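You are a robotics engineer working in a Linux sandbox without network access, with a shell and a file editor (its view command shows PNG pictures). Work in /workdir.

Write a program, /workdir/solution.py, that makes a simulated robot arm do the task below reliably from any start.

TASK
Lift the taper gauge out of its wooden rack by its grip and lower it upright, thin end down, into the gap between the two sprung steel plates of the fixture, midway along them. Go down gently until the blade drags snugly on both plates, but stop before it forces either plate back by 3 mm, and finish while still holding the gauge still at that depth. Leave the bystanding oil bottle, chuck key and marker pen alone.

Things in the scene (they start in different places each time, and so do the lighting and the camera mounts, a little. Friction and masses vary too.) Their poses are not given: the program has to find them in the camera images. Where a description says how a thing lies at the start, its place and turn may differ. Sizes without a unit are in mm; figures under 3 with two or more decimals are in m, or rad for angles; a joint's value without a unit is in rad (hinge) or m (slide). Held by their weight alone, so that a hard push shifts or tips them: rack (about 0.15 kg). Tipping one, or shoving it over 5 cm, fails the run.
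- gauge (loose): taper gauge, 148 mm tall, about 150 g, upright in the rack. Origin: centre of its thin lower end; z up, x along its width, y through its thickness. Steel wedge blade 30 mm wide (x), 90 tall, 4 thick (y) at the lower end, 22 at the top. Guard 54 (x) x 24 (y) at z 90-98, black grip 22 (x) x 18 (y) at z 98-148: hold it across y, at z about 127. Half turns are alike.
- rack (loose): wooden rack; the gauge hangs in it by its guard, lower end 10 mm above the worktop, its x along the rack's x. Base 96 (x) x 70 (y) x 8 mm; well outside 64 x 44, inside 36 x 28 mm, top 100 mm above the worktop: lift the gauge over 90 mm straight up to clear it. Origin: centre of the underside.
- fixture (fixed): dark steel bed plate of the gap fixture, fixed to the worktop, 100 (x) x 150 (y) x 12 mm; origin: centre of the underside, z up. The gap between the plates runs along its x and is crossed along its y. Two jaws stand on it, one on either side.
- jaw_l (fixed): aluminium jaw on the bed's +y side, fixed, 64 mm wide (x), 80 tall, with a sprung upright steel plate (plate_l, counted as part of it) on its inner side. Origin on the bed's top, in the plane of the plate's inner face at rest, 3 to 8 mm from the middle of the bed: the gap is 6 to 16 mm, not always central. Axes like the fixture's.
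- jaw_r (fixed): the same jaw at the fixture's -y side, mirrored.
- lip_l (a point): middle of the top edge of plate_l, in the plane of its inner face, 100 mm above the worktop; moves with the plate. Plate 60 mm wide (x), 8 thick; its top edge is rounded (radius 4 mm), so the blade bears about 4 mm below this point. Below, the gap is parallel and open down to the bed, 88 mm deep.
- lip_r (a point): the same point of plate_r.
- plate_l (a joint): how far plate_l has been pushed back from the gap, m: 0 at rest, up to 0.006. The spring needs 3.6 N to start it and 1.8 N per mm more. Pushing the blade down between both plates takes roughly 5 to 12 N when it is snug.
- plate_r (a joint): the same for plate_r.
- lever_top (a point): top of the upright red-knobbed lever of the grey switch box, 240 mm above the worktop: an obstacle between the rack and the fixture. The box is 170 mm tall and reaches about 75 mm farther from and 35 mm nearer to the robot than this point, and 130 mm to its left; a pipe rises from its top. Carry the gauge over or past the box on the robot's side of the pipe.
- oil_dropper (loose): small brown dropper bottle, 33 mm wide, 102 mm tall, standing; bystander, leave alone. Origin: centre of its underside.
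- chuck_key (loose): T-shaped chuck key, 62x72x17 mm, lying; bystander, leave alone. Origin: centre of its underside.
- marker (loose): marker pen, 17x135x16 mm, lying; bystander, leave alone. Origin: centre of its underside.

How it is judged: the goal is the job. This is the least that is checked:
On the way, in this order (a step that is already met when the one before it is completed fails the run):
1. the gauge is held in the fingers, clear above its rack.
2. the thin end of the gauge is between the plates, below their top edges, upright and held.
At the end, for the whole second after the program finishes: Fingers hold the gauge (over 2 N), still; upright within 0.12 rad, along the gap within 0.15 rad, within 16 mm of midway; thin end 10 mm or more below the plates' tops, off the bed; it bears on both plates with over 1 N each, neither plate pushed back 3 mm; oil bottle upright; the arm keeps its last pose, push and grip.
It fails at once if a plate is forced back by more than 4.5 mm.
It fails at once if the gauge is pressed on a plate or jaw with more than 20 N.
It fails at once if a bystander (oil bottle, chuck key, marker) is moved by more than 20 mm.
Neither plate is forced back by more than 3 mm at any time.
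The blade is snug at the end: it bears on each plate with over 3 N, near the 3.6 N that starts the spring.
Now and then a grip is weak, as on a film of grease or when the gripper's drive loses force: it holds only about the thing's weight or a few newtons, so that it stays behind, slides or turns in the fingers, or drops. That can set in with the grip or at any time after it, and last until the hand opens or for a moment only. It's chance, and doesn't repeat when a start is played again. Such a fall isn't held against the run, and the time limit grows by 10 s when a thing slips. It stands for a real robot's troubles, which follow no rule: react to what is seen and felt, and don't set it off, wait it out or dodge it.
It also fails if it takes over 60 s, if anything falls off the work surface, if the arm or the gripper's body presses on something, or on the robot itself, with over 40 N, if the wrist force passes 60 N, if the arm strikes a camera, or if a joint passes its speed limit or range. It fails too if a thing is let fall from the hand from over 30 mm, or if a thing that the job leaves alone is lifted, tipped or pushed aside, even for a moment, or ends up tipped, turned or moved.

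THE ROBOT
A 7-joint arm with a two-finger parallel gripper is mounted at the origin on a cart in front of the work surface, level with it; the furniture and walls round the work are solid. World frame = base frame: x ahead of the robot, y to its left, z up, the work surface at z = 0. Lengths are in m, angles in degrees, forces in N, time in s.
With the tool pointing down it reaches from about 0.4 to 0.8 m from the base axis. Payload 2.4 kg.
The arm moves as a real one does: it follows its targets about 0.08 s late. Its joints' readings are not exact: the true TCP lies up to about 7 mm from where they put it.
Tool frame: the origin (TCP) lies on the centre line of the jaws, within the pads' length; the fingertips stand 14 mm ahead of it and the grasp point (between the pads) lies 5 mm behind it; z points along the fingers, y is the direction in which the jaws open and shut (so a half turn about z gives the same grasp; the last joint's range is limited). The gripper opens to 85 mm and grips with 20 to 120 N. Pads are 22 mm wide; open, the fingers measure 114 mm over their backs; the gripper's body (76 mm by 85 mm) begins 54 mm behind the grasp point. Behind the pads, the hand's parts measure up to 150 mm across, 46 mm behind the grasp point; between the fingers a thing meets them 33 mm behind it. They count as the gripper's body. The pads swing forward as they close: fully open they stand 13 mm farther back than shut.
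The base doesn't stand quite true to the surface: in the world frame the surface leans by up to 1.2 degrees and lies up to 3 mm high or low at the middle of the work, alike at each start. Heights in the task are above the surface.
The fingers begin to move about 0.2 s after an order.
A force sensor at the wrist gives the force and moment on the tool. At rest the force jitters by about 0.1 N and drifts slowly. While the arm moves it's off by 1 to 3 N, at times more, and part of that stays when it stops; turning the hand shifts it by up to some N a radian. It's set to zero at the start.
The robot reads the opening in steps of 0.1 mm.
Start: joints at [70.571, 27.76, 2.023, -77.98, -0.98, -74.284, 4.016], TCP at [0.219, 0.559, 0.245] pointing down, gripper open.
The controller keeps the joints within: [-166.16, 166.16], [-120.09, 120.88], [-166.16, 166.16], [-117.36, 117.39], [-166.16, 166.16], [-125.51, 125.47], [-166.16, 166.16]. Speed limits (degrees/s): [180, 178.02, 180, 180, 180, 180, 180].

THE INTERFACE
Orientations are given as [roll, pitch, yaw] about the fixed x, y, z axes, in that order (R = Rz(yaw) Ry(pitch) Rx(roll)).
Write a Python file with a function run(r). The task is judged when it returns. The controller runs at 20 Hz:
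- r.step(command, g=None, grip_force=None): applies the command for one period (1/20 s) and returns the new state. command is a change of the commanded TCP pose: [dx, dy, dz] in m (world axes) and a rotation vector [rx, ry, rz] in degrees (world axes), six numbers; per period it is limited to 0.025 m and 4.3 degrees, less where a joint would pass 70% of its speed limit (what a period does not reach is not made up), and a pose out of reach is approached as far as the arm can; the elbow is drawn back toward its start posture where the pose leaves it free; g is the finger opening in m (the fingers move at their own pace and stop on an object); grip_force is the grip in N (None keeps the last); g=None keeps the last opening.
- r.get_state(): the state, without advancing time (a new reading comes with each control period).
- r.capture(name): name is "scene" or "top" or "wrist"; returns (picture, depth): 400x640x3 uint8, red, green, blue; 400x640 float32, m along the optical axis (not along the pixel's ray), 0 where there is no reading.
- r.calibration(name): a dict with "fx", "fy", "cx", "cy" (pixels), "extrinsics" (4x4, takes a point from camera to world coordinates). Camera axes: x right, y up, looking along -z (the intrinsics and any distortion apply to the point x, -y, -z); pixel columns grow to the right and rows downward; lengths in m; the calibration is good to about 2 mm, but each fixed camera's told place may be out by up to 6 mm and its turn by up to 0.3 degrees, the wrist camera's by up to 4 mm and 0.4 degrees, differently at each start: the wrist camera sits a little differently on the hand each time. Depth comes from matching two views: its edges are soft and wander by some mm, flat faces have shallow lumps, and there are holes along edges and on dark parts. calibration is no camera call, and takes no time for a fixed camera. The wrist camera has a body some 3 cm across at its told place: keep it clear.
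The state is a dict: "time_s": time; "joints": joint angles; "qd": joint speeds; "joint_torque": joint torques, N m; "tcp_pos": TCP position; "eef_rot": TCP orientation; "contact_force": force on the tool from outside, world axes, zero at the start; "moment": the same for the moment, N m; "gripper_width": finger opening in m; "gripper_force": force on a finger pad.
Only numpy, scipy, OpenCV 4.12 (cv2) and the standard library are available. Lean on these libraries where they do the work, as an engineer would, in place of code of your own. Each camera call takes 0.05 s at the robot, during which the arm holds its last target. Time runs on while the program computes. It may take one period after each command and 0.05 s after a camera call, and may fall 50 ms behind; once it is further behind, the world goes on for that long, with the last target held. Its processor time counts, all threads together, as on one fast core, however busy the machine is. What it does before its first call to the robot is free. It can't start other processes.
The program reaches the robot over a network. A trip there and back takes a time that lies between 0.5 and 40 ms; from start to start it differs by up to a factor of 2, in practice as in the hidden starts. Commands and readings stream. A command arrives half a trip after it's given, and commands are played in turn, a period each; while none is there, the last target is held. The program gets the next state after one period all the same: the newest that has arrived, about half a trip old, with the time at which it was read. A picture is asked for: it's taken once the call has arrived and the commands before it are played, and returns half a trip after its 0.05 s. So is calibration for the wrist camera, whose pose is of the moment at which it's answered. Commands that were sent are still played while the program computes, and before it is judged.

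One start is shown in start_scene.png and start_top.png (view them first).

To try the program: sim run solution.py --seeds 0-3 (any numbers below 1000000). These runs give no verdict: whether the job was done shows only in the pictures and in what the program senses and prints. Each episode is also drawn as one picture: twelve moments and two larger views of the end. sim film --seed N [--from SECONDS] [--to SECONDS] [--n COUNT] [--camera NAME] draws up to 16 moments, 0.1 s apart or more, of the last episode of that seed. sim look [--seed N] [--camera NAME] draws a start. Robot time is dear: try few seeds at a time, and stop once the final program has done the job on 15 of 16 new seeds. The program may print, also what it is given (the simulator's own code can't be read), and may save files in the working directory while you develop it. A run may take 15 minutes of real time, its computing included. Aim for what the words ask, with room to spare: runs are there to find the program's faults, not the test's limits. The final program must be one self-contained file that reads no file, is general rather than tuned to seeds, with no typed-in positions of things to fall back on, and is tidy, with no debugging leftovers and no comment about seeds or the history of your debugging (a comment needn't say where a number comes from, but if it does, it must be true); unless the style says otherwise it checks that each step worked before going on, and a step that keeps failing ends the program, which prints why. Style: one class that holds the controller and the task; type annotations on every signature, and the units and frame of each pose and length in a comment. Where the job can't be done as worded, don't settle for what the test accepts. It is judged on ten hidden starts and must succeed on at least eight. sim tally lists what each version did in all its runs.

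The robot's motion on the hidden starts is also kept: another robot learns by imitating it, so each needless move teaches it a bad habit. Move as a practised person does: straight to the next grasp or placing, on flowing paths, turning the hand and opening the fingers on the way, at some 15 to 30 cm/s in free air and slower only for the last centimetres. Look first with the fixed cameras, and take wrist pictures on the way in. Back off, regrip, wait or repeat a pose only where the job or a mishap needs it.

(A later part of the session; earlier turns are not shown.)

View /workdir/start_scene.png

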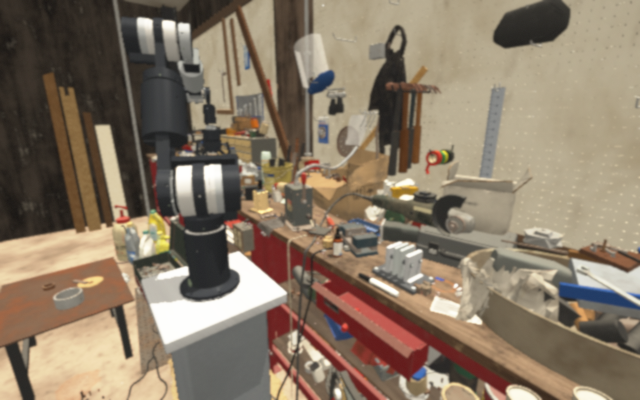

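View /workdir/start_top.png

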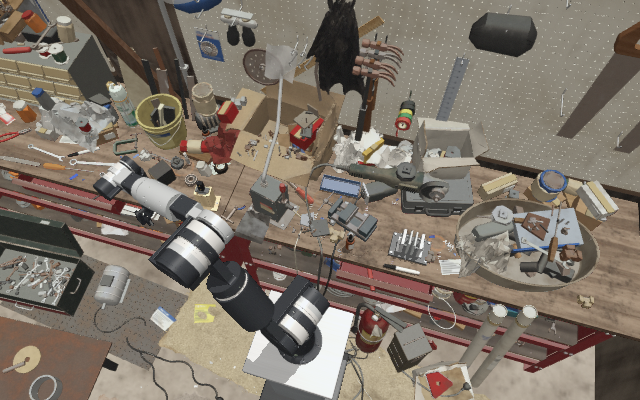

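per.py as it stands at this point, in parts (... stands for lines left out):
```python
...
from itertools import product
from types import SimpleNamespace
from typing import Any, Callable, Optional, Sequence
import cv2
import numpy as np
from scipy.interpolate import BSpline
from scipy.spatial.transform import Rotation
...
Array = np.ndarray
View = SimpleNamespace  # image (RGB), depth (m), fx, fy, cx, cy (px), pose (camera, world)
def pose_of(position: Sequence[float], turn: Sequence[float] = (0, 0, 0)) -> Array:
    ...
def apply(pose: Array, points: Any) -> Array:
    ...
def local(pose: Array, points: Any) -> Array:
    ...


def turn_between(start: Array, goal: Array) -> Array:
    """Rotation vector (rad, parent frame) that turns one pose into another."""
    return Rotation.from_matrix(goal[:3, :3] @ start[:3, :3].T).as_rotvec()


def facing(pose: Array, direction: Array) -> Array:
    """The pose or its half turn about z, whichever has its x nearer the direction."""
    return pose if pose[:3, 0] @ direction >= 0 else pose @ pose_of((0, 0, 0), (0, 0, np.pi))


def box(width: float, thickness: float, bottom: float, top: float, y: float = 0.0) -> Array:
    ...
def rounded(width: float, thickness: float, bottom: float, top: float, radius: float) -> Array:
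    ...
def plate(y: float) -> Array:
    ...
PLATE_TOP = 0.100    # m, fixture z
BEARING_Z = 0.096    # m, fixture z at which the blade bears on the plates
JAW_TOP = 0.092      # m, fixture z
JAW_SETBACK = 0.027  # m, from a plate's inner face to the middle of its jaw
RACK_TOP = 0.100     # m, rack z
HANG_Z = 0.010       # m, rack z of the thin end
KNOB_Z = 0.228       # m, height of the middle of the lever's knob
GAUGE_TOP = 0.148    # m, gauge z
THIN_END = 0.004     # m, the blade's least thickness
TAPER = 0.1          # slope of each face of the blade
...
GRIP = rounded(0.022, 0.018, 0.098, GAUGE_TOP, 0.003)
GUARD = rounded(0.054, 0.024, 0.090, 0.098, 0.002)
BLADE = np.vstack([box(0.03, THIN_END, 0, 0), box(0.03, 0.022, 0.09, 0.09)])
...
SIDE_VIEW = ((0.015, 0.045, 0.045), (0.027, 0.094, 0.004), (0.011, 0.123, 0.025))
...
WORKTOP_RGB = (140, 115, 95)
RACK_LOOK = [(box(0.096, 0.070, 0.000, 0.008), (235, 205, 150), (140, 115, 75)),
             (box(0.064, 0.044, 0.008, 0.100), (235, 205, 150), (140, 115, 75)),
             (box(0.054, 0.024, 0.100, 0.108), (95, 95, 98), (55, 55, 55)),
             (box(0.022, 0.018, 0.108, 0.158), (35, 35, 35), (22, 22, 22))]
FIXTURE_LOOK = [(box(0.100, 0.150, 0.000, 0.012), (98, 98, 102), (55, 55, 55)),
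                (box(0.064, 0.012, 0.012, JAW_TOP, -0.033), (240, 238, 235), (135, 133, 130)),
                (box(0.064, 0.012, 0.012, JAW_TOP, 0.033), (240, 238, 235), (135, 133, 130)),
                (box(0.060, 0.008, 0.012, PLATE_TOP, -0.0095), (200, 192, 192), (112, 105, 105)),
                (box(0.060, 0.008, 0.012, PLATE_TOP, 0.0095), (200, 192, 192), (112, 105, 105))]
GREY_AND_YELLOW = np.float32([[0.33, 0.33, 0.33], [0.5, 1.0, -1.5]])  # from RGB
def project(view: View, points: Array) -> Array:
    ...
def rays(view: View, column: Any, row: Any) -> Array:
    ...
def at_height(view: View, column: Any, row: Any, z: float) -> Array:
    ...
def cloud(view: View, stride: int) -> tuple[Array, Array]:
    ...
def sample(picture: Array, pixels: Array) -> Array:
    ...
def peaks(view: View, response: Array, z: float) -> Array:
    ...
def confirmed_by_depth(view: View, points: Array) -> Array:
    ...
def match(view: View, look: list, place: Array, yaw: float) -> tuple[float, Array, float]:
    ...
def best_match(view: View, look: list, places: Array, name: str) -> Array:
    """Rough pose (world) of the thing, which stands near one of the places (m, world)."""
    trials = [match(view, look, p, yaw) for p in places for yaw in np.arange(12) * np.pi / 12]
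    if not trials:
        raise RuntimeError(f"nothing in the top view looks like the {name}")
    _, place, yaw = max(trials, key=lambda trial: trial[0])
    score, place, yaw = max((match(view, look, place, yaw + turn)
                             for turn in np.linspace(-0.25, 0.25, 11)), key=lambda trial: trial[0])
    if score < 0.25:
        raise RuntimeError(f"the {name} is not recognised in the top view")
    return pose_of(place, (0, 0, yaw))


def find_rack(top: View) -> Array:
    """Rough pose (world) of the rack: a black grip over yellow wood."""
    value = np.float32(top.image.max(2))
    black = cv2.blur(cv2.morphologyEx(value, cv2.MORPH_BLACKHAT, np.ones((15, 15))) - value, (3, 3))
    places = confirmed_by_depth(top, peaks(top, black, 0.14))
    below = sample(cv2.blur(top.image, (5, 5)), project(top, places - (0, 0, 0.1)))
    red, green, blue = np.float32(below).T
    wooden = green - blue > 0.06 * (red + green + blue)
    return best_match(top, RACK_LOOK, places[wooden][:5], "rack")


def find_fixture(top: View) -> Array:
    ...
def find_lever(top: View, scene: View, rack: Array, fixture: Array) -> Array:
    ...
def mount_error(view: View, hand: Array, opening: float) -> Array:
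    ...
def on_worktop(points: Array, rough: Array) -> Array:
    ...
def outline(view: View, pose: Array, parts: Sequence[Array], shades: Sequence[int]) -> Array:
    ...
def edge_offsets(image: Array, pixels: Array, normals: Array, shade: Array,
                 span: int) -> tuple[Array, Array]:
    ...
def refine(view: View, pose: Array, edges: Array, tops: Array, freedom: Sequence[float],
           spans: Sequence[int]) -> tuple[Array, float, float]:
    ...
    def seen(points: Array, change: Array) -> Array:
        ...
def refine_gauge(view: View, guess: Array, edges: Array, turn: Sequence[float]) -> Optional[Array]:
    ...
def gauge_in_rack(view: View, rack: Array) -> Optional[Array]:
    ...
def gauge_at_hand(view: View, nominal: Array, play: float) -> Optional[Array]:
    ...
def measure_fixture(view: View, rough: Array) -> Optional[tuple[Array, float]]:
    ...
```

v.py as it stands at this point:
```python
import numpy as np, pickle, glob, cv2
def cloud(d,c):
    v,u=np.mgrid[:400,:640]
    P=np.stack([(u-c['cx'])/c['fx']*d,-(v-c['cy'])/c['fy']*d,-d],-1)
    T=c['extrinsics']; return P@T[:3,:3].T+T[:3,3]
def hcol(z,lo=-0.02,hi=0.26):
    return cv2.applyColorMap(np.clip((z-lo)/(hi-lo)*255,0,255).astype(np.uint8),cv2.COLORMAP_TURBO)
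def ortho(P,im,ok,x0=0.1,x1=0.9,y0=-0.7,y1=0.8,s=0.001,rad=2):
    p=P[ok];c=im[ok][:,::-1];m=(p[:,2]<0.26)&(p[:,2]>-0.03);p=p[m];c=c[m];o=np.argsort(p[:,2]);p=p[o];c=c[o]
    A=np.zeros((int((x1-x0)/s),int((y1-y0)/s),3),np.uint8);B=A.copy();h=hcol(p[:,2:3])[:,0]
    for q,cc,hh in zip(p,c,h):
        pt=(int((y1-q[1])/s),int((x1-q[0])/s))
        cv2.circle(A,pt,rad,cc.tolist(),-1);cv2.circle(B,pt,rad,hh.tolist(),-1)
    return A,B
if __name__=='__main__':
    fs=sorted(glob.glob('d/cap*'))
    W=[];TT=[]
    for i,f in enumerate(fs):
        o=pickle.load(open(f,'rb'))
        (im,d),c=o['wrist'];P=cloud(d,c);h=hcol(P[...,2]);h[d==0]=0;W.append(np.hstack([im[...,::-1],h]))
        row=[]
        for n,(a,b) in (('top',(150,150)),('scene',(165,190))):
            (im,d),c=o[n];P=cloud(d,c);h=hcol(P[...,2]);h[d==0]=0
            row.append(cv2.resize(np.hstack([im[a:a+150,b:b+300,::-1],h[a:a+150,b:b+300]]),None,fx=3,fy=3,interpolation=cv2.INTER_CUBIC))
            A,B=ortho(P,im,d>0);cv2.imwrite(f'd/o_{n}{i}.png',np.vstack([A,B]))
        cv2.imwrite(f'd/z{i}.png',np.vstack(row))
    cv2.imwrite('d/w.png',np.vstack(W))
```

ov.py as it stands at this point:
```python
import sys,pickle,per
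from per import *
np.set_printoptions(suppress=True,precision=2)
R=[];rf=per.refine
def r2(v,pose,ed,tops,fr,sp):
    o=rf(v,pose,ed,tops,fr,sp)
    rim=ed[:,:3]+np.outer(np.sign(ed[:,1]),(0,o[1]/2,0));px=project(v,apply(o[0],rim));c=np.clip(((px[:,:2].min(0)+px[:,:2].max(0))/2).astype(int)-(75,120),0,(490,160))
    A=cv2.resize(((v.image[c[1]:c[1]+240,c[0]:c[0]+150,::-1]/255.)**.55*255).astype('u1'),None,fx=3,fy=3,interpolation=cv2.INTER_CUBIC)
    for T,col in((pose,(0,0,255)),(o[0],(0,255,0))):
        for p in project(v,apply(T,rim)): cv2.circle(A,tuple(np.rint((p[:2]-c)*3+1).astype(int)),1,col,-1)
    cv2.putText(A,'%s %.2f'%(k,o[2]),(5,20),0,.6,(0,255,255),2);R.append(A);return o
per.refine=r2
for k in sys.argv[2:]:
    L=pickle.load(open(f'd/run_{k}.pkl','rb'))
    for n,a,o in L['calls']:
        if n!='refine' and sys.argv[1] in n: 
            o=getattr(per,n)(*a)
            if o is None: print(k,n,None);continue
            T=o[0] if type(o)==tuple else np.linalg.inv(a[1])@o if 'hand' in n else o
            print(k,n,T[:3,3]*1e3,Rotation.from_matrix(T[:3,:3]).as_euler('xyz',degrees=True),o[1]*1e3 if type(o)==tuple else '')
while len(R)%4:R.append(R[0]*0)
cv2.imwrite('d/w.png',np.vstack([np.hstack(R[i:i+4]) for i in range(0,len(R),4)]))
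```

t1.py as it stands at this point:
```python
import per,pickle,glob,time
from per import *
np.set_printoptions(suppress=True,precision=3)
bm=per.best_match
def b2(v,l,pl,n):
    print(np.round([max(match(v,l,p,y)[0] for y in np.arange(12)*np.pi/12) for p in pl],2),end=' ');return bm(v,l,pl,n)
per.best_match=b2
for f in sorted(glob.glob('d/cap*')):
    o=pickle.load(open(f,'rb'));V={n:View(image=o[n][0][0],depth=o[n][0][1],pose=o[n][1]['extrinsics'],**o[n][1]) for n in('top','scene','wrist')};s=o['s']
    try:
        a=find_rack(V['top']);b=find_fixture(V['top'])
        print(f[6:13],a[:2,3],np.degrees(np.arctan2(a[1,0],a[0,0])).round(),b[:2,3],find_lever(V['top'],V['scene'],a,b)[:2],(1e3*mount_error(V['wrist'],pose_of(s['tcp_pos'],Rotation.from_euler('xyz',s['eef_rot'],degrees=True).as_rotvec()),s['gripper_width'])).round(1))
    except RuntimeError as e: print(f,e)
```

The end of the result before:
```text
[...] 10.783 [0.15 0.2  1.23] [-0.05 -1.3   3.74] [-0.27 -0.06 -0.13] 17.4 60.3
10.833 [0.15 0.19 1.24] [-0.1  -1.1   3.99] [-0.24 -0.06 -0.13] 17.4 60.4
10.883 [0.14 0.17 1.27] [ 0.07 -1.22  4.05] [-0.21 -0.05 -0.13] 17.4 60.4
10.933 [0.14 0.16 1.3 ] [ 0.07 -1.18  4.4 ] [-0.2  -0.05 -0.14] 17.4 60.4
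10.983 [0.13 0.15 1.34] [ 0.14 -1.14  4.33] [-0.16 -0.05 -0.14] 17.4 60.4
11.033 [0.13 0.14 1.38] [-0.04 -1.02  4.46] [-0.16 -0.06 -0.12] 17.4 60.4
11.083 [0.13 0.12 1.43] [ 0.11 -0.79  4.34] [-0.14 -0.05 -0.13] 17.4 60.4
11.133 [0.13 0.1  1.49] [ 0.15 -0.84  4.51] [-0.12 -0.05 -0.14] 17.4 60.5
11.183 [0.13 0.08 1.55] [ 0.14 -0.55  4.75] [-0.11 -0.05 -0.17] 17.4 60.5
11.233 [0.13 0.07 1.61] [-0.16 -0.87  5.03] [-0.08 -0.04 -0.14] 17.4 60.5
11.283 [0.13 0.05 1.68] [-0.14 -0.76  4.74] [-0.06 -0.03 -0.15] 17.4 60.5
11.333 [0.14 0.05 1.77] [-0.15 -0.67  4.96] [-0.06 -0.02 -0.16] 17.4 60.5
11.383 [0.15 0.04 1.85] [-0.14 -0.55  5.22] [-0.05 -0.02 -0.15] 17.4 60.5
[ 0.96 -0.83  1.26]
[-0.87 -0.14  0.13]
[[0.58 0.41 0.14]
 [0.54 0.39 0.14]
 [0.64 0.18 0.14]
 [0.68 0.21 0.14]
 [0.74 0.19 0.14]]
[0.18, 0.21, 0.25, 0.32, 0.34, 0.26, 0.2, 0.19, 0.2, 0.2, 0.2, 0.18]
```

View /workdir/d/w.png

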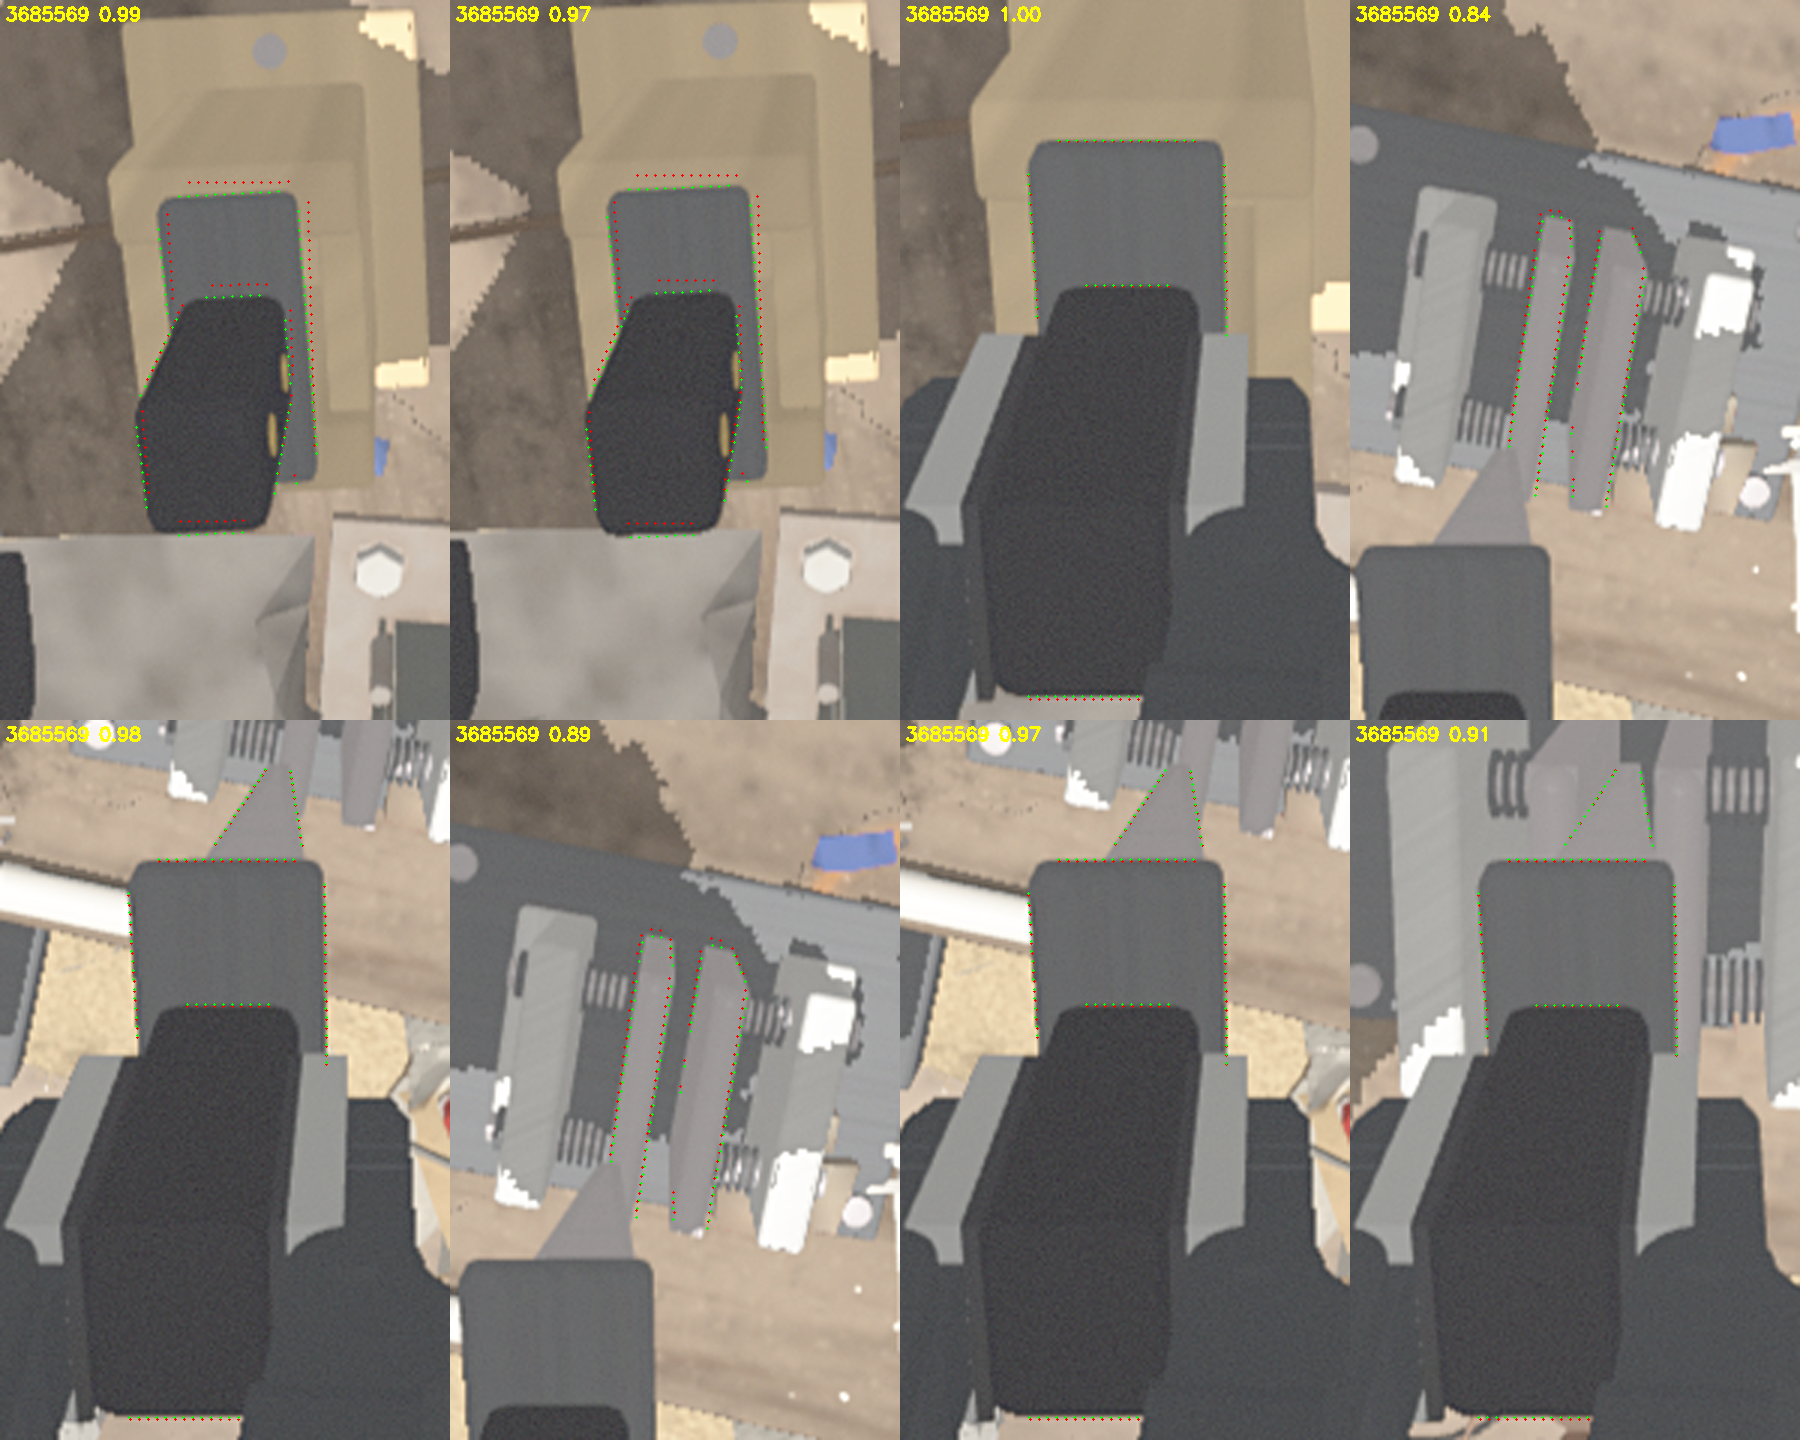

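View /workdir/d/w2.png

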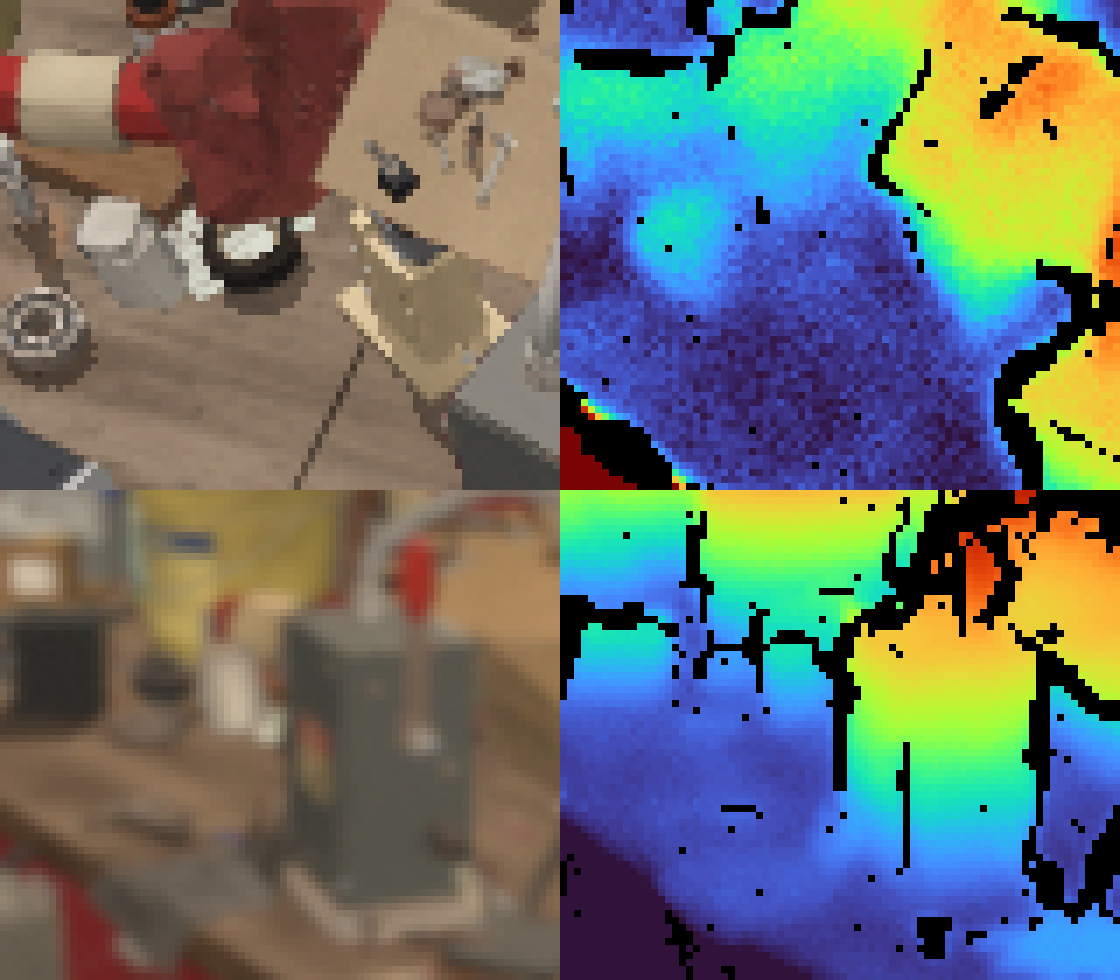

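```bash
cd /workdir; python3 - <<'E'
s=open('per.py').read()
s=s.replace('''    return best_match(top, RACK_LOOK, places[wooden][:5], "rack")''','''    feet = project(top, places * (1, 1, 0))
    depth = sample(top.depth, feet)
    standing = (depth == 0) | (abs(depth - feet[:, 2]) < 0.115)
    return best_match(top, RACK_LOOK, places[wooden & standing][:5], "rack")''').replace("a black grip over yellow wood.","a black grip over wood that stands on the worktop.")
s=s.replace("for yaw in np.arange(12) * np.pi / 12]","for yaw in np.arange(18) * np.pi / 18]").replace("np.linspace(-0.25, 0.25, 11)","np.linspace(-0.2, 0.2, 11)")
open('per.py','w').write(s)
E
sed -i 's/arange(12)\*np.pi\/12/arange(18)*np.pi\/18/' t1.py; python3 t1.py | cut -c1-120
cat > ctl.py <<'E'
# ---------------------------------------------------------------- the controller and the task

PERIOD = 0.05        # s, one control step, and also one camera call
ATTEMPTS = 4         # tries of a step before giving up
FREE_SPEED = 0.28    # m/s in free air
ENTRY_SPEED = 0.05   # m/s with the blade loose in the gap
SNUG_SPEED = 0.015   # m/s with the blade on the plates
TURN_SPEED = 0.9     # rad/s
ACCELERATION = 0.6   # m/s^2
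GRIP_FORCE = 70.0    # N
OPENING = 0.044      # m between the pads when they are clear of the grip
SNUG_TRAVEL = 0.013  # m down from touching both plates, which pushes each back by 1.3 mm
MOST_DRAG = 15.0     # N, the hardest push down the gap
SENSOR_BACK = 0.15   # m from the TCP back to the force sensor, along tool z
GRASP = pose_of((0, 0, 0.122), (np.pi, 0, 0))  # the tool in the gauge frame
OVER_RACK = pose_of((0, 0, 0.075)) @ GRASP     # the tool in the rack frame, for the picture


class GaugeTask:
    """Moves the arm and does the job."""

    def __init__(self, robot: Any) -> None:
        """Survey the scene from where the arm stands."""
        self.robot = robot
        self.state = robot.get_state()
        self.target = self.hand()    # commanded tool pose, world
        self.velocity = np.zeros(3)  # commanded, m/s, world
        self.opening = OPENING       # commanded, m
        top, scene, self.wrist = (self.capture(name) for name in ("top", "scene", "wrist"))
        error = mount_error(self.wrist, self.target, self.state["gripper_width"])
        self.mount = pose_of(-error) @ inv(self.target) @ self.wrist.pose  # camera, tool frame
        self.rack = facing(find_rack(top), self.target[:3, 0])             # world
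        fixture = find_fixture(top)
        self.fixture = facing(fixture, fixture[:3, 3])                     # world
        self.lever = find_lever(top, scene, self.rack, self.fixture)       # m, world
        self.held = inv(GRASP)  # the gauge in the tool frame
        self.gap = 0.0          # m between the plates at rest, once measured
        self.touch_z = 0.0      # m, fixture z of the thin end when the blade meets both plates
        self.tare = np.zeros(6)  # force (N) and moment (N m) with the gauge hanging free, world

    # ------------------------------------------------------------ senses

    def hand(self) -> Array:
        """Measured tool pose (world)."""
        turn = Rotation.from_euler("xyz", self.state["eef_rot"], degrees=True)
        return pose_of(self.state["tcp_pos"], turn.as_rotvec())

    def blade(self) -> Array:
        """Pose of the held gauge in the fixture frame."""
        return inv(self.fixture) @ self.hand() @ self.held

    def wrench(self) -> Array:
        """Force (N) and moment (N m) on the tool, world axes."""
        return np.r_[self.state["contact_force"], self.state["moment"]]

    def plate_forces(self) -> tuple[float, float]:
        """The plates' push (N) on the blade along fixture y and z.

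        The sideways push comes from the moment, which is the steadier reading.
        """
        force, moment = (self.wrench() - self.tare).reshape(2, 3) @ self.fixture[:3, :3]
        arm = local(self.fixture, self.state["tcp_pos"])[2] + SENSOR_BACK - BEARING_Z
        return moment[0] / arm, force[2]

    def holding(self) -> bool:
        """Whether the fingers stand at the thickness of the gauge's grip."""
        return 0.014 < self.state["gripper_width"] < 0.0205

    def capture(self, name: str) -> View:
        """A picture with its told calibration, for a camera at rest."""
        image, depth = self.robot.capture(name)
        told = self.robot.calibration(name)
        return View(image=image, depth=depth, pose=np.array(told["extrinsics"]),
                    **{key: told[key] for key in ("fx", "fy", "cx", "cy")})

    def look(self) -> View:
        """A wrist picture, posed at the moment it was taken, so the arm need not settle."""
        before, then = self.hand(), self.state["time_s"]
        image, depth = self.robot.capture("wrist")
        self.state = self.robot.get_state()
        share = 1 - PERIOD / max(self.state["time_s"] - then, PERIOD)
        pose = blend(before, self.hand(), share) @ self.mount
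        return View(**{**vars(self.wrist), "image": image, "depth": depth, "pose": pose})

    def measure_hold(self, view: View, play: float = 0.007) -> bool:
        """Update where the gauge is in the hand, give or take play (rad); False if not seen."""
        hand = view.pose @ inv(self.mount)
        gauge = gauge_at_hand(view, hand @ inv(GRASP), play)
        if gauge is not None:
            self.held = inv(hand) @ gauge
        return gauge is not None

    def check_hold(self, play: float = 0.007) -> None:
        """Look where the gauge is in the hand, give or take play (rad)."""
        if not any(self.measure_hold(self.look(), play) for _ in range(ATTEMPTS)):
            raise RuntimeError("the gauge is not seen between the fingers")

    # ------------------------------------------------------------ motion

    def step(self, target: Array) -> None:
        """Command a tool pose (world) for one period."""
        shift = target[:3, 3] - self.target[:3, 3]
        command = np.r_[shift, np.degrees(turn_between(self.target, target))]
        self.state = self.robot.step(command, g=self.opening, grip_force=GRIP_FORCE)
        self.target, self.velocity = target, shift / PERIOD

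    def brake(self) -> None:
        """Come to rest quickly along the present direction."""
        for velocity in np.linspace(self.velocity, 0, 4)[1:]:
            self.step(pose_of(velocity * PERIOD) @ self.target)

    def move(self, goal: Array, via: Sequence[Any] = (), end_speed: float = 0.0,
             unturned: float = 0.0, as_long_as: Optional[Callable[[], bool]] = None) -> bool:
        """Flow to a tool pose (world), rounding the corners at the via points (m, world).

        The hand turns on the way, after the first unturned m, and arrives at end_speed (m/s).
        Stops and gives False once as_long_as no longer holds.
        """
        start, load = self.target, self.wrench()[:3]
        path, distance = curve([start[:3, 3], *via, goal[:3, 3]])
        length = max(distance[-1], 1e-4)
        angle = max(np.linalg.norm(turn_between(start, goal)), 1e-3)
        cruise = min(FREE_SPEED, TURN_SPEED * (length - unturned) / angle)
        done = speed = 0.0
        while done < length:
            easing = min(np.sqrt(1.6 * ACCELERATION * (length - done)), 8 * (length - done) + 0.008)
            speed = min(cruise, speed + ACCELERATION * PERIOD, max(easing, end_speed))
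            done = min(length, done + speed * PERIOD)
            target = blend(start, goal, max(0.0, done - unturned) / (length - unturned))
            target[:3, 3] = [np.interp(done, distance, axis) for axis in path.T]
            self.step(target)
            if np.linalg.norm(self.wrench()[:3] - load) > 22:
                self.step(blend(self.target, self.hand(), 0.7))
                self.step(self.hand())
                raise RuntimeError("the hand ran into something")
            if as_long_as and not as_long_as():
                self.brake()
                return False
        return True

    def close_fingers(self) -> bool:
        """Close the hand; True if it then holds the grip firmly."""
        self.opening, firm = 0.0, 0
        for _ in range(18):
            self.step(self.target)
            firm = firm + 1 if self.state["gripper_force"] > GRIP_FORCE / 2 else 0
            if firm == 2:
                return self.holding()
        return False

    def open_fingers(self) -> None:
        """Open the hand until the pads are clear of the grip."""
        self.opening = OPENING
        for _ in range(40):
            self.step(self.target)
            if self.state["gripper_width"] > OPENING - 0.008:
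                return
        raise RuntimeError("the fingers do not open")

    # ------------------------------------------------------------ the job

    def grasp(self) -> bool:
        """Go to the gauge in its rack and take it by the grip."""
        above = self.rack @ OVER_RACK
        self.move(above, [(*above[:2, 3], max(above[2, 3], self.target[2, 3]))], end_speed=0.04)
        gauge = gauge_in_rack(self.look(), self.rack)
        if gauge is None:
            print("the gauge is not seen in its rack")
            return False
        self.rack = gauge @ pose_of((0, 0, -HANG_Z))
        self.move(gauge @ GRASP, [apply(gauge, (0, 0, GAUGE_TOP + 0.02))])
        return self.close_fingers()

    def over_fixture(self) -> Array:
        """Tool pose (world) from which the camera looks past the blade down the gap."""
        return self.fixture @ pose_of((-0.01, self.mount[1, 3], PLATE_TOP + 0.055)) @ GRASP

    def carry(self) -> bool:
        """Lift the gauge out and take it past the switch box; False if it stays in the rack."""
        goal = self.over_fixture()
        x, y = self.lever[0] - 0.06, self.lever[1]  # m, world: on the robot's side of the lever
        z = 0.22 + GRASP[2, 3]                      # m, world: thin end 50 mm above the box
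        sides = [(x, y + 0.17, z), (x, y - 0.08, z)]
        sides.sort(key=lambda point: abs(point[1] - self.rack[1, 3]))
        via = [apply(self.rack, (0, 0, 0.17)), apply(self.rack, (0, 0, z - 0.005)), *sides,
               (*goal[:2, 3], z)]
        if self.move(goal, via, end_speed=0.03, unturned=0.11, as_long_as=self.holding):
            return True
        if np.hypot(*local(self.rack, self.state["tcp_pos"])[:2]) > 0.08:
            raise RuntimeError("the gauge fell from the fingers on the way")
        print("the gauge slipped from the fingers over its rack")
        return False

    def fetch(self) -> None:
        """Bring the gauge from its rack to above the fixture."""
        for _ in range(ATTEMPTS):
            if self.grasp() and self.carry():
                return
            self.open_fingers()
        raise RuntimeError("the gauge could not be taken from its rack")

    def sight_gap(self) -> None:
        """Measure the gap and the blade in one picture, so that the camera's errors cancel."""
        for _ in range(ATTEMPTS):
            view = self.look()
            found = measure_fixture(view, self.fixture)
            if found is not None and self.measure_hold(view):
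                self.fixture, self.gap = found
                self.touch_z = BEARING_Z - (self.gap - THIN_END) / (2 * TAPER)
                return
        raise RuntimeError("the gap and the held gauge could not both be measured")

    def line_up(self) -> None:
        """Bring the thin end down to the mouth of the gap, zeroing the forces on the way."""
        corner, mouth = (self.fixture @ pose_of((0, 0, PLATE_TOP + height)) @ inv(self.held)
                         for height in (0.035, 0.012))
        self.move(mouth, [corner[:3, 3]], end_speed=ENTRY_SPEED)
        readings = []
        for _ in range(6):
            self.step(pose_of(-ENTRY_SPEED * PERIOD * self.fixture[:3, 2]) @ self.target)
            readings.append(self.wrench())
        self.tare = np.median(readings[2:], axis=0)

    def lower(self) -> bool:
        """Go down to the snug depth, yielding sideways; False if the blade jams on the way."""
        speed = np.linalg.norm(self.velocity)
        while self.holding():
            sideways, drag = self.plate_forces()
            if drag > 5 + abs(sideways) and self.blade()[2, 3] > self.touch_z + 0.008:
                return False
            to_touch = (inv(self.fixture) @ self.target @ self.held)[2, 3] - self.touch_z
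            if drag > MOST_DRAG or to_touch + SNUG_TRAVEL < 0.0001:
                return True
            speed = min(np.clip(3 * to_touch, SNUG_SPEED, ENTRY_SPEED),
                        speed + ACCELERATION * PERIOD, (to_touch + SNUG_TRAVEL) / PERIOD)
            self.give_way(sideways, speed * PERIOD)
        raise RuntimeError("the gauge fell from the fingers at the fixture")

    def give_way(self, sideways: float, down: float) -> None:
        """One step down (m) the gap, yielding to a sideways push (N, fixture y)."""
        across = 6e-5 * np.clip(sideways - np.clip(sideways, -0.3, 0.3), -5, 5)  # m
        self.step(pose_of(self.fixture[:3, :3] @ (0, across, -down)) @ self.target)

    def balance(self) -> float:
        """Come to rest with both plates pushing alike; gives the drag (N, fixture z)."""
        forces = []
        for _ in range(20):
            forces.append(self.plate_forces())
            sideways, drag = np.mean(forces[-3:], axis=0)
            if len(forces) > 3 and abs(sideways) < 0.8:
                return drag
            self.give_way(forces[-1][0], 0.0)
        raise RuntimeError("the blade does not centre between the plates")

    def enter(self) -> None:
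        """Put the blade into the gap and lower it."""
        for _ in range(ATTEMPTS):
            self.sight_gap()
            self.line_up()
            if self.lower():
                return
            print("the blade caught above its depth")
            goal = self.over_fixture()
            self.move(goal, [(*self.target[:2, 3], goal[2, 3])] * 2)
        raise RuntimeError("the blade does not go into the gap")

    def regrip(self) -> None:
        """Take a fresh hold of the gauge while it stands in the gap, and set it upright."""
        for _ in range(ATTEMPTS):
            self.open_fingers()
            self.check_hold(play=0.03)
            self.move(self.hand() @ self.held @ GRASP)
            if self.close_fingers():
                self.check_hold()
                x, y, z = apply(self.blade(), (0, 0, BEARING_Z - self.blade()[2, 3]))
                self.move(self.fixture @ pose_of((x, y, self.blade()[2, 3])) @ inv(self.held))
                return
        raise RuntimeError("no firm grip on the gauge in the gap")

    def perform(self) -> None:
        """Do the job; raises RuntimeError with the reason if it cannot be done."""
        self.fetch()
        self.enter()
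        for _ in range(ATTEMPTS):
            drag, before = self.balance(), self.held
            self.check_hold()
            slid = np.linalg.norm(self.held[:3, 3] - before[:3, 3])
            if slid < 0.004 and self.state["gripper_force"] > GRIP_FORCE / 2:
                pushed = (self.touch_z - self.blade()[2, 3]) * TAPER
                print(f"snug in a gap of {1e3 * self.gap:.1f} mm: drag {drag:.1f} N, "
                      f"each plate back by about {1e3 * pushed:.1f} mm")
                return
            print("the gauge slipped in the fingers")
            self.regrip()
            self.lower()
        raise RuntimeError("the gauge keeps slipping in the fingers")


def run(r: Any) -> None:
    """Entry point: do the job with the robot r, or say why not."""
    try:
        GaugeTask(r).perform()
    except RuntimeError as reason:
        print(f"stopped: {reason}")
E
python3 - <<'E'
s=open('per.py').read()
s=s.replace("import numpy as np\n","import numpy as np\nfrom numpy.linalg import inv\n")
s=s.replace('''def facing(''','''def blend(start: Array, goal: Array, share: float) -> Array:
    """The pose a share of the way from one pose to another in the same frame."""
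    pose = pose_of((0, 0, 0), share * turn_between(start, goal)) @ start
    pose[:3, 3] = start[:3, 3] + share * (goal[:3, 3] - start[:3, 3])
    return pose


def curve(corners: Sequence[Any]) -> tuple[Array, Array]:
    """Points (m, world) on a smooth path through a polygon's corners, and their distances (m)."""
    degree = min(2, len(corners) - 1)
    knots = np.r_[np.zeros(degree), np.linspace(0, 1, len(corners) - degree + 1), np.ones(degree)]
    path = BSpline(knots, np.array(corners), degree)(np.linspace(0, 1, 300))
    return path, np.r_[0, np.cumsum(np.linalg.norm(np.diff(path, axis=0), axis=1))]


def facing(''').replace("smooth path through a polygon's corners","path that rounds a polygon's corners")
open('per.py','w').write(s)
E
cat > pl.py <<'E'
import sys,pickle,cv2,numpy as np
R=[]
for k in sys.argv[1:]:
    S=[s[2] for s in pickle.load(open(f'd/run_{k}.pkl','rb'))['steps']];t=np.array([s['time_s'] for s in S]);A=np.full((330,900,3),255,'u1');sx=890/max(t[-1],11)
    for f in range(-5,16,5):cv2.line(A,(0,230-f*14),(900,230-f*14),(200,)*3)
    for x in range(40):cv2.line(A,(int(x*sx),0),(int(x*sx),330),(230,)*3)
    for fn,c in((lambda s:s['contact_force'][2],(255,0,0)),(lambda s:s['contact_force'][1],(0,170,0)),(lambda s:s['contact_force'][0],(0,0,255)),(lambda s:s['moment'][0]/.25,(200,0,200)),(lambda s:s['gripper_force']/5,(0,160,255)),(lambda s:s['gripper_width']*300,(0,0,0)),(lambda s:s['tcp_pos'][2]*40,(150,150,0))):
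        cv2.polylines(A,[np.int32([(a*sx,230-14*fn(s)) for a,s in zip(t,S)])],0,c,1,cv2.LINE_AA)
    cv2.putText(A,k,(5,20),0,.6,(0,0,0));R.append(A)
if len(R)%2:R.append(A*0)
cv2.imwrite('d/p.png',np.vstack([np.hstack(R[i:i+2]) for i in range(0,len(R),2)]))
E
cat > go.sh <<'E'
cat per.py ctl.py > solution.py; cat solution.py ${2:-har.py} > dev.py; sim run dev.py --seeds $1 > d/last.txt; grep -v -e printed: d/last.txt | sed 's/(forces smoothed.*limit)//'; python3 pl.py $(awk '/ key /{print $2}' d/last.txt)
E
sh go.sh 4-11
```

View /workdir/d/p.png

```text
[0.61] [0.61 0.62 0.39 0.31 0.35 0.43] 3634444 [0.452 0.474] 125.0 [ 0.474 -0.313] [0.448 0.188] [-0.  -0.9  0. ]
[0.73] [0.47 0.14 0.13 0.06 0.15 0.11] 3675527 [0.437 0.503] 120.0 [ 0.508 -0.311] [0.447 0.192] [-1.8 -0.4  0. ]
[0.69] [0.59 0.6  0.32 0.22 0.2  0.22] 3677353 [0.447 0.525] 82.0 [ 0.511 -0.301] [0.442 0.19 ] [ 0.5 -0.8  0. ]
[0.72] [0.38 0.3  0.08 0.22 0.28 0.37] 3685569 [0.436 0.443] 82.0 [ 0.461 -0.346] [0.448 0.189] [ 0.2 -0.7  0. ]
[0.61 0.61 0.6 ] [0.62 0.61 0.09 0.21 0.33 0.12] 3686066 [0.582 0.426] 105.0 [ 0.49  -0.321] [0.454 0.199] [-0.5 -2.1  0
[0.72 0.71] [0.6  0.58 0.15 0.29 0.27 0.06] 3696133 [0.523 0.453] 70.0 [ 0.492 -0.32 ] [0.457 0.198] [-0.2  1.1  0. ]
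[0.62] [0.36 0.12 0.22 0.09 0.26 0.25] 3697468 [0.544 0.433] 83.0 [ 0.455 -0.341] [0.453 0.194] [-2.6  0.5  0. ]
[0.66] [0.47 0.66 0.14 0.07 0.28 0.17] 3699447 [0.487 0.495] 72.0 [ 0.457 -0.292] [0.444 0.2  ] [-2.  -3.3  0. ]
[0.67] [0.34 0.16 0.26 0.09 0.17 0.31] 3709462 [0.477 0.469] 62.0 [ 0.472 -0.319] [0.461 0.204] [ 1. -1.  0.]
[0.63 0.2 ] [0.6  0.33 0.14 0.15 0.19 0.17] 3712566 [0.514 0.455] 58.0 [ 0.398 -0.31 ] [0.441 0.205] [ 2.8 -4.   0. ]
[0.61 0.34] [0.56 0.47 0.19 0.34 0.08 0.28] 3726423 [0.427 0.456] 100.0 [ 0.446 -0.349] [0.443 0.196] [ 1.8 -1.7  0. ]
[0.6] [0.59 0.68 0.23 0.22 0.36 0.26] 3808954 [0.501 0.411] 105.0 [ 0.472 -0.327] [0.45  0.195] [-4.4  1.3  0. ]
[0.73] [0.72 0.72 0.08 0.19 0.28 0.17] 3815607 [0.469 0.458] 90.0 [ 0.483 -0.282] [0.449 0.193] [0.  1.4 0. ]
[0.59] [0.64 0.12 0.08 0.08 0.26 0.22] 3838358 [0.551 0.423] 60.0 [ 0.48  -0.272] [0.457 0.198] [-4.1  4.1  0. ]
[0.63] [0.27 0.61 0.64 0.17 0.22 0.07] 3857101 [0.467 0.507] 85.0 [ 0.484 -0.339] [0.452 0.197] [-0.3  0.3  0. ]
[0.63] [0.71 0.74 0.18 0.21 0.23 0.16] 3865966 [0.471 0.513] 65.0 [ 0.457 -0.278] [0.452 0.191] [-1.  -0.5  0. ]
[0.6] [0.46 0.71 0.11 0.19 0.32 0.27] 3880357 [0.46  0.506] 98.0 [ 0.443 -0.273] [0.438 0.194] [-1.9 -3.1  0. ]
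[0.67] [0.39 0.3  0.23 0.1  0.3  0.3 ] 3884591 [0.528 0.434] 78.0 [ 0.482 -0.344] [0.451 0.205] [-1.2 -2.8  0. ]
[0.77] [0.52 0.09 0.27 0.31 0.37 0.22] 3889124 [0.472 0.447] 80.0 [ 0.488 -0.301] [0.451 0.197] [ 1.5 -1.   0. ]
[0.53] [0.52 0.54 0.15 0.32 0.33 0.11] 3898100 [0.504 0.416] 80.0 [ 0.467 -0.341] [0.448 0.2  ] [ 0.6 -4.4  0. ]
[0.6] [0.56 0.33 0.3  0.24 0.07 0.19] 3909303 [0.545 0.427] 58.0 [ 0.508 -0.324] [0.443 0.198] [-4.   2.6  0. ]
[0.35 0.22 0.36] [0.48 0.32 0.27 0.24 0.38 0.28] d/cap_3924053.pkl the switch box's lever is not seen, so no safe way is
[0.63] [0.37 0.62 0.15 0.16 0.19 0.33] 3934858 [0.46  0.486] 58.0 [ 0.51  -0.335] [0.444 0.192] [2.4 0.2 0. ]
[0.65] [0.68 0.74 0.24 0.22 0.22 0.29] 3935775 [0.425 0.491] 92.0 [ 0.442 -0.257] [0.446 0.204] [-2.   0.2  0. ]
[0.71] [0.37 0.67 0.12 0.14 0.11 0.18] 3945683 [0.476 0.489] 110.0 [ 0.479 -0.256] [0.448 0.192] [-1.2 -2.3  0. ]
[0.65 0.67] [0.65 0.64 0.1  0.09 0.15 0.2 ] 3958686 [0.493 0.486] 127.0 [ 0.499 -0.324] [0.457 0.197] [-0.7  0.7  0. ]
[0.64 0.29] [ 0.53  0.07  0.12 -0.03  0.18  0.3 ] 3960437 [0.502 0.493] 108.0 [ 0.473 -0.363] [0.445 0.19 ] [-2.  -1.4  
[0.64] [0.66 0.21 0.21 0.09 0.28 0.26] 3989529 [0.555 0.435] 102.0 [ 0.48  -0.313] [0.448 0.201] [-3.1  3.7  0. ]
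seed 4: ran (11.72 s, 0.14 s of it while the program computed)
  peaks : {'wrist_N': 6.32, 'joint_speed': 0.28}
    key 3677353
    1.83 gauge_in_rack [444.2 529.1  10.7] [ 0.4 -0.8 82.8] share 0.95 cpu 0.007
    7.32 measure_fixture [ 529.6 -291.9  -12.7] [  1.3   0.4 -23.5] gap 10.97 share 0.70 cpu 0.009
    7.32 gauge_at_hand [ 0.1 -0.1 -0.5] [-0.1 -0.1 -0. ] share 0.96 cpu 0.010
    10.40 gauge_at_hand [ 1.  -0.7 -0.8] [-0.4 -0.7  0. ] share 0.81 cpu 0.013
    snug in a gap of 11.0 mm: drag 7.7 N, each plate back by about 1.2 mm
seed 5: ran (11.99 s, 0.16 s of it while the program computed)
  peaks : {'wrist_N': 4.84, 'joint_speed': 0.28}
    key 3934858
    1.87 gauge_in_rack [454.2 495.1  11. ] [ 0.6 -0.8 58.9] share 1.00 cpu 0.008
    7.35 measure_fixture [ 523.1 -324.9  -12.6] [  1.3  -0.  -12.5] gap 13.23 share 0.78 cpu 0.006
    7.35 gauge_at_hand [ 0.3 -0.2  0.7] [-0.1 -0.1 -0.1] share 0.99 cpu 0.012
    10.68 gauge_at_hand [ 0.3 -0.3  0.6] [-0.2 -0.1 -0.1] share 0.91 cpu 0.014
    snug in a gap of 13.2 mm: drag 5.7 N, each plate back by about 1.4 mm
seed 6: ran (11.89 s, 0.14 s of it while the program computed)
  peaks : {'wrist_N': 5.48, 'joint_speed': 0.3}
    key 3857101
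    1.98 gauge_in_rack [459.7 507.5  16.8] [ 0.4 -0.8 84.6] share 0.95 cpu 0.005
    7.47 measure_fixture [ 491.5 -330.2   -7.6] [ 1.5 -0.  -6.6] gap 10.99 share 0.54 cpu 0.009
    7.47 gauge_at_hand [ 0.3 -0.2 -1. ] [-0.  -0.3 -0. ] share 0.93 cpu 0.014
    10.57 gauge_at_hand [ 0.  -0.2 -0.8] [-0.1 -0.1  0. ] share 0.96 cpu 0.017
    snug in a gap of 11.0 mm: drag 6.7 N, each plate back by about 1.2 mm
seed 7: ran (12.33 s, 0.16 s of it while the program computed)
  peaks : {'wrist_N': 5.67, 'joint_speed': 0.3}
    key 3686066
    2.38 gauge_in_rack [571.9 422.7  13.8] [ -0.1  -0.8 104.1] share 0.71 cpu 0.006
    7.85 measure_fixture [ 494.2 -317.4  -10.1] [  1.2   0.3 -15.5] gap 11.63 share 0.74 cpu 0.008
    7.85 gauge_at_hand [ 0.2 -0.1 -1.3] [-0.1 -0.2  0. ] share 0.96 cpu 0.014
    11.03 gauge_at_hand [-0.  -0.1 -1.1] [-0.1 -0.1  0. ] share 0.98 cpu 0.013
    snug in a gap of 11.6 mm: drag 6.8 N, each plate back by about 1.3 mm
seed 8: ran (11.71 s, 0.15 s of it while the program computed)
  peaks : {'wrist_N': 5.43, 'joint_speed': 0.34}
    key 3945683
    1.99 gauge_in_rack [470.2 495.3  13.9] [ -0.4  -0.9 111.3] share 1.00 cpu 0.009
    7.17 measure_fixture [ 485.7 -246.6   -8. ] [ 0.9 -0.5 17. ] gap 12.03 share 0.72 cpu 0.008
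    7.17 gauge_at_hand [-0.4 -0.5 -0. ] [-0.2  0.1 -0.1] share 0.94 cpu 0.009
    10.40 gauge_at_hand [-0.4 -0.4  0. ] [-0.1  0.1 -0. ] share 0.91 cpu 0.010
    snug in a gap of 12.0 mm: drag 6.7 N, each plate back by about 1.4 mm
seed 9: ran (12.18 s, 0.13 s of it while the program computed)
  peaks : {'wrist_N': 6.29, 'joint_speed': 0.39}
    key 3958686
    2.12 gauge_in_rack [476.  489.6  13.4] [ -0.6  -1.2 127.7] share 0.99 cpu 0.006
    7.57 measure_fixture [ 503.6 -314.5  -10.6] [ 1.1 -0.9 16. ] gap 12.52 share 0.59 cpu 0.008
    7.57 gauge_at_hand [-0.  -0.6  0.1] [-0.2 -0.4  0. ] share 0.96 cpu 0.009
    10.87 gauge_at_hand [-0.4 -0.5  0.4] [-0.2 -0.2  0. ] share 0.95 cpu 0.012
    snug in a gap of 12.5 mm: drag 7.1 N, each plate back by about 1.3 mm
seed 10: ran (12.01 s, 0.14 s of it while the program computed)
  peaks : {'wrist_N': 5.84, 'joint_speed': 0.3}
    key 3808954
    2.12 gauge_in_rack [489.2 412.8  10.6] [  0.1  -0.9 107.4] share 0.99 cpu 0.009
    7.41 measure_fixture [ 486.6 -319.1  -11.9] [  1.5   0.2 -20. ] gap 12.61 share 0.72 cpu 0.011
    7.41 gauge_at_hand [ 3.7  2.4 -0.5] [ 0.2 -2.4 -0. ] share 0.51 cpu 0.011
    10.69 gauge_at_hand [ 4.4  0.8 -0.9] [ 0.2 -2.8  0.1] share 0.53 cpu 0.014
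    snug in a gap of 12.6 mm: drag 6.4 N, each plate back by about 1.4 mm
seed 11: ran (1.72 s, 0.17 s of it while the program computed)
  peaks : {'wrist_N': 0.02, 'joint_speed': 0.0}
    key 3924053
    stopped: the switch box's lever is not seen, so no safe way is known
seed 4 drawn, picture: /workdir/pics/film_38_4.png
seed 5 drawn, picture: /workdir/pics/film_38_5.png
seed 6 drawn, picture: /workdir/pics/film_38_6.png
seed 7 drawn, picture: /workdir/pics/film_38_7.png
seed 8 drawn, picture: /workdir/pics/film_38_8.png
seed 9 drawn, picture: /workdir/pics/film_38_9.png
seed 10 drawn, picture: /workdir/pics/film_38_10.png
8 run
Traceback (most recent call last):
  File "/workdir/pl.py", line 4, in <module>
    S=[s[2] for s in pickle.load(open(f'd/run_{k}.pkl','rb'))['steps']];t=np.array([s['time_s'] for s in S]);A=np.full((330,900,3),255,'u1');sx=890/max(t[-1],11)
                                                                                                                                                        ~^^^^
IndexError: index -1 is out of bounds for axis 0 with size 0
```

```text
The path /workdir/d/p.png does not exist. Please provide a valid path.
```

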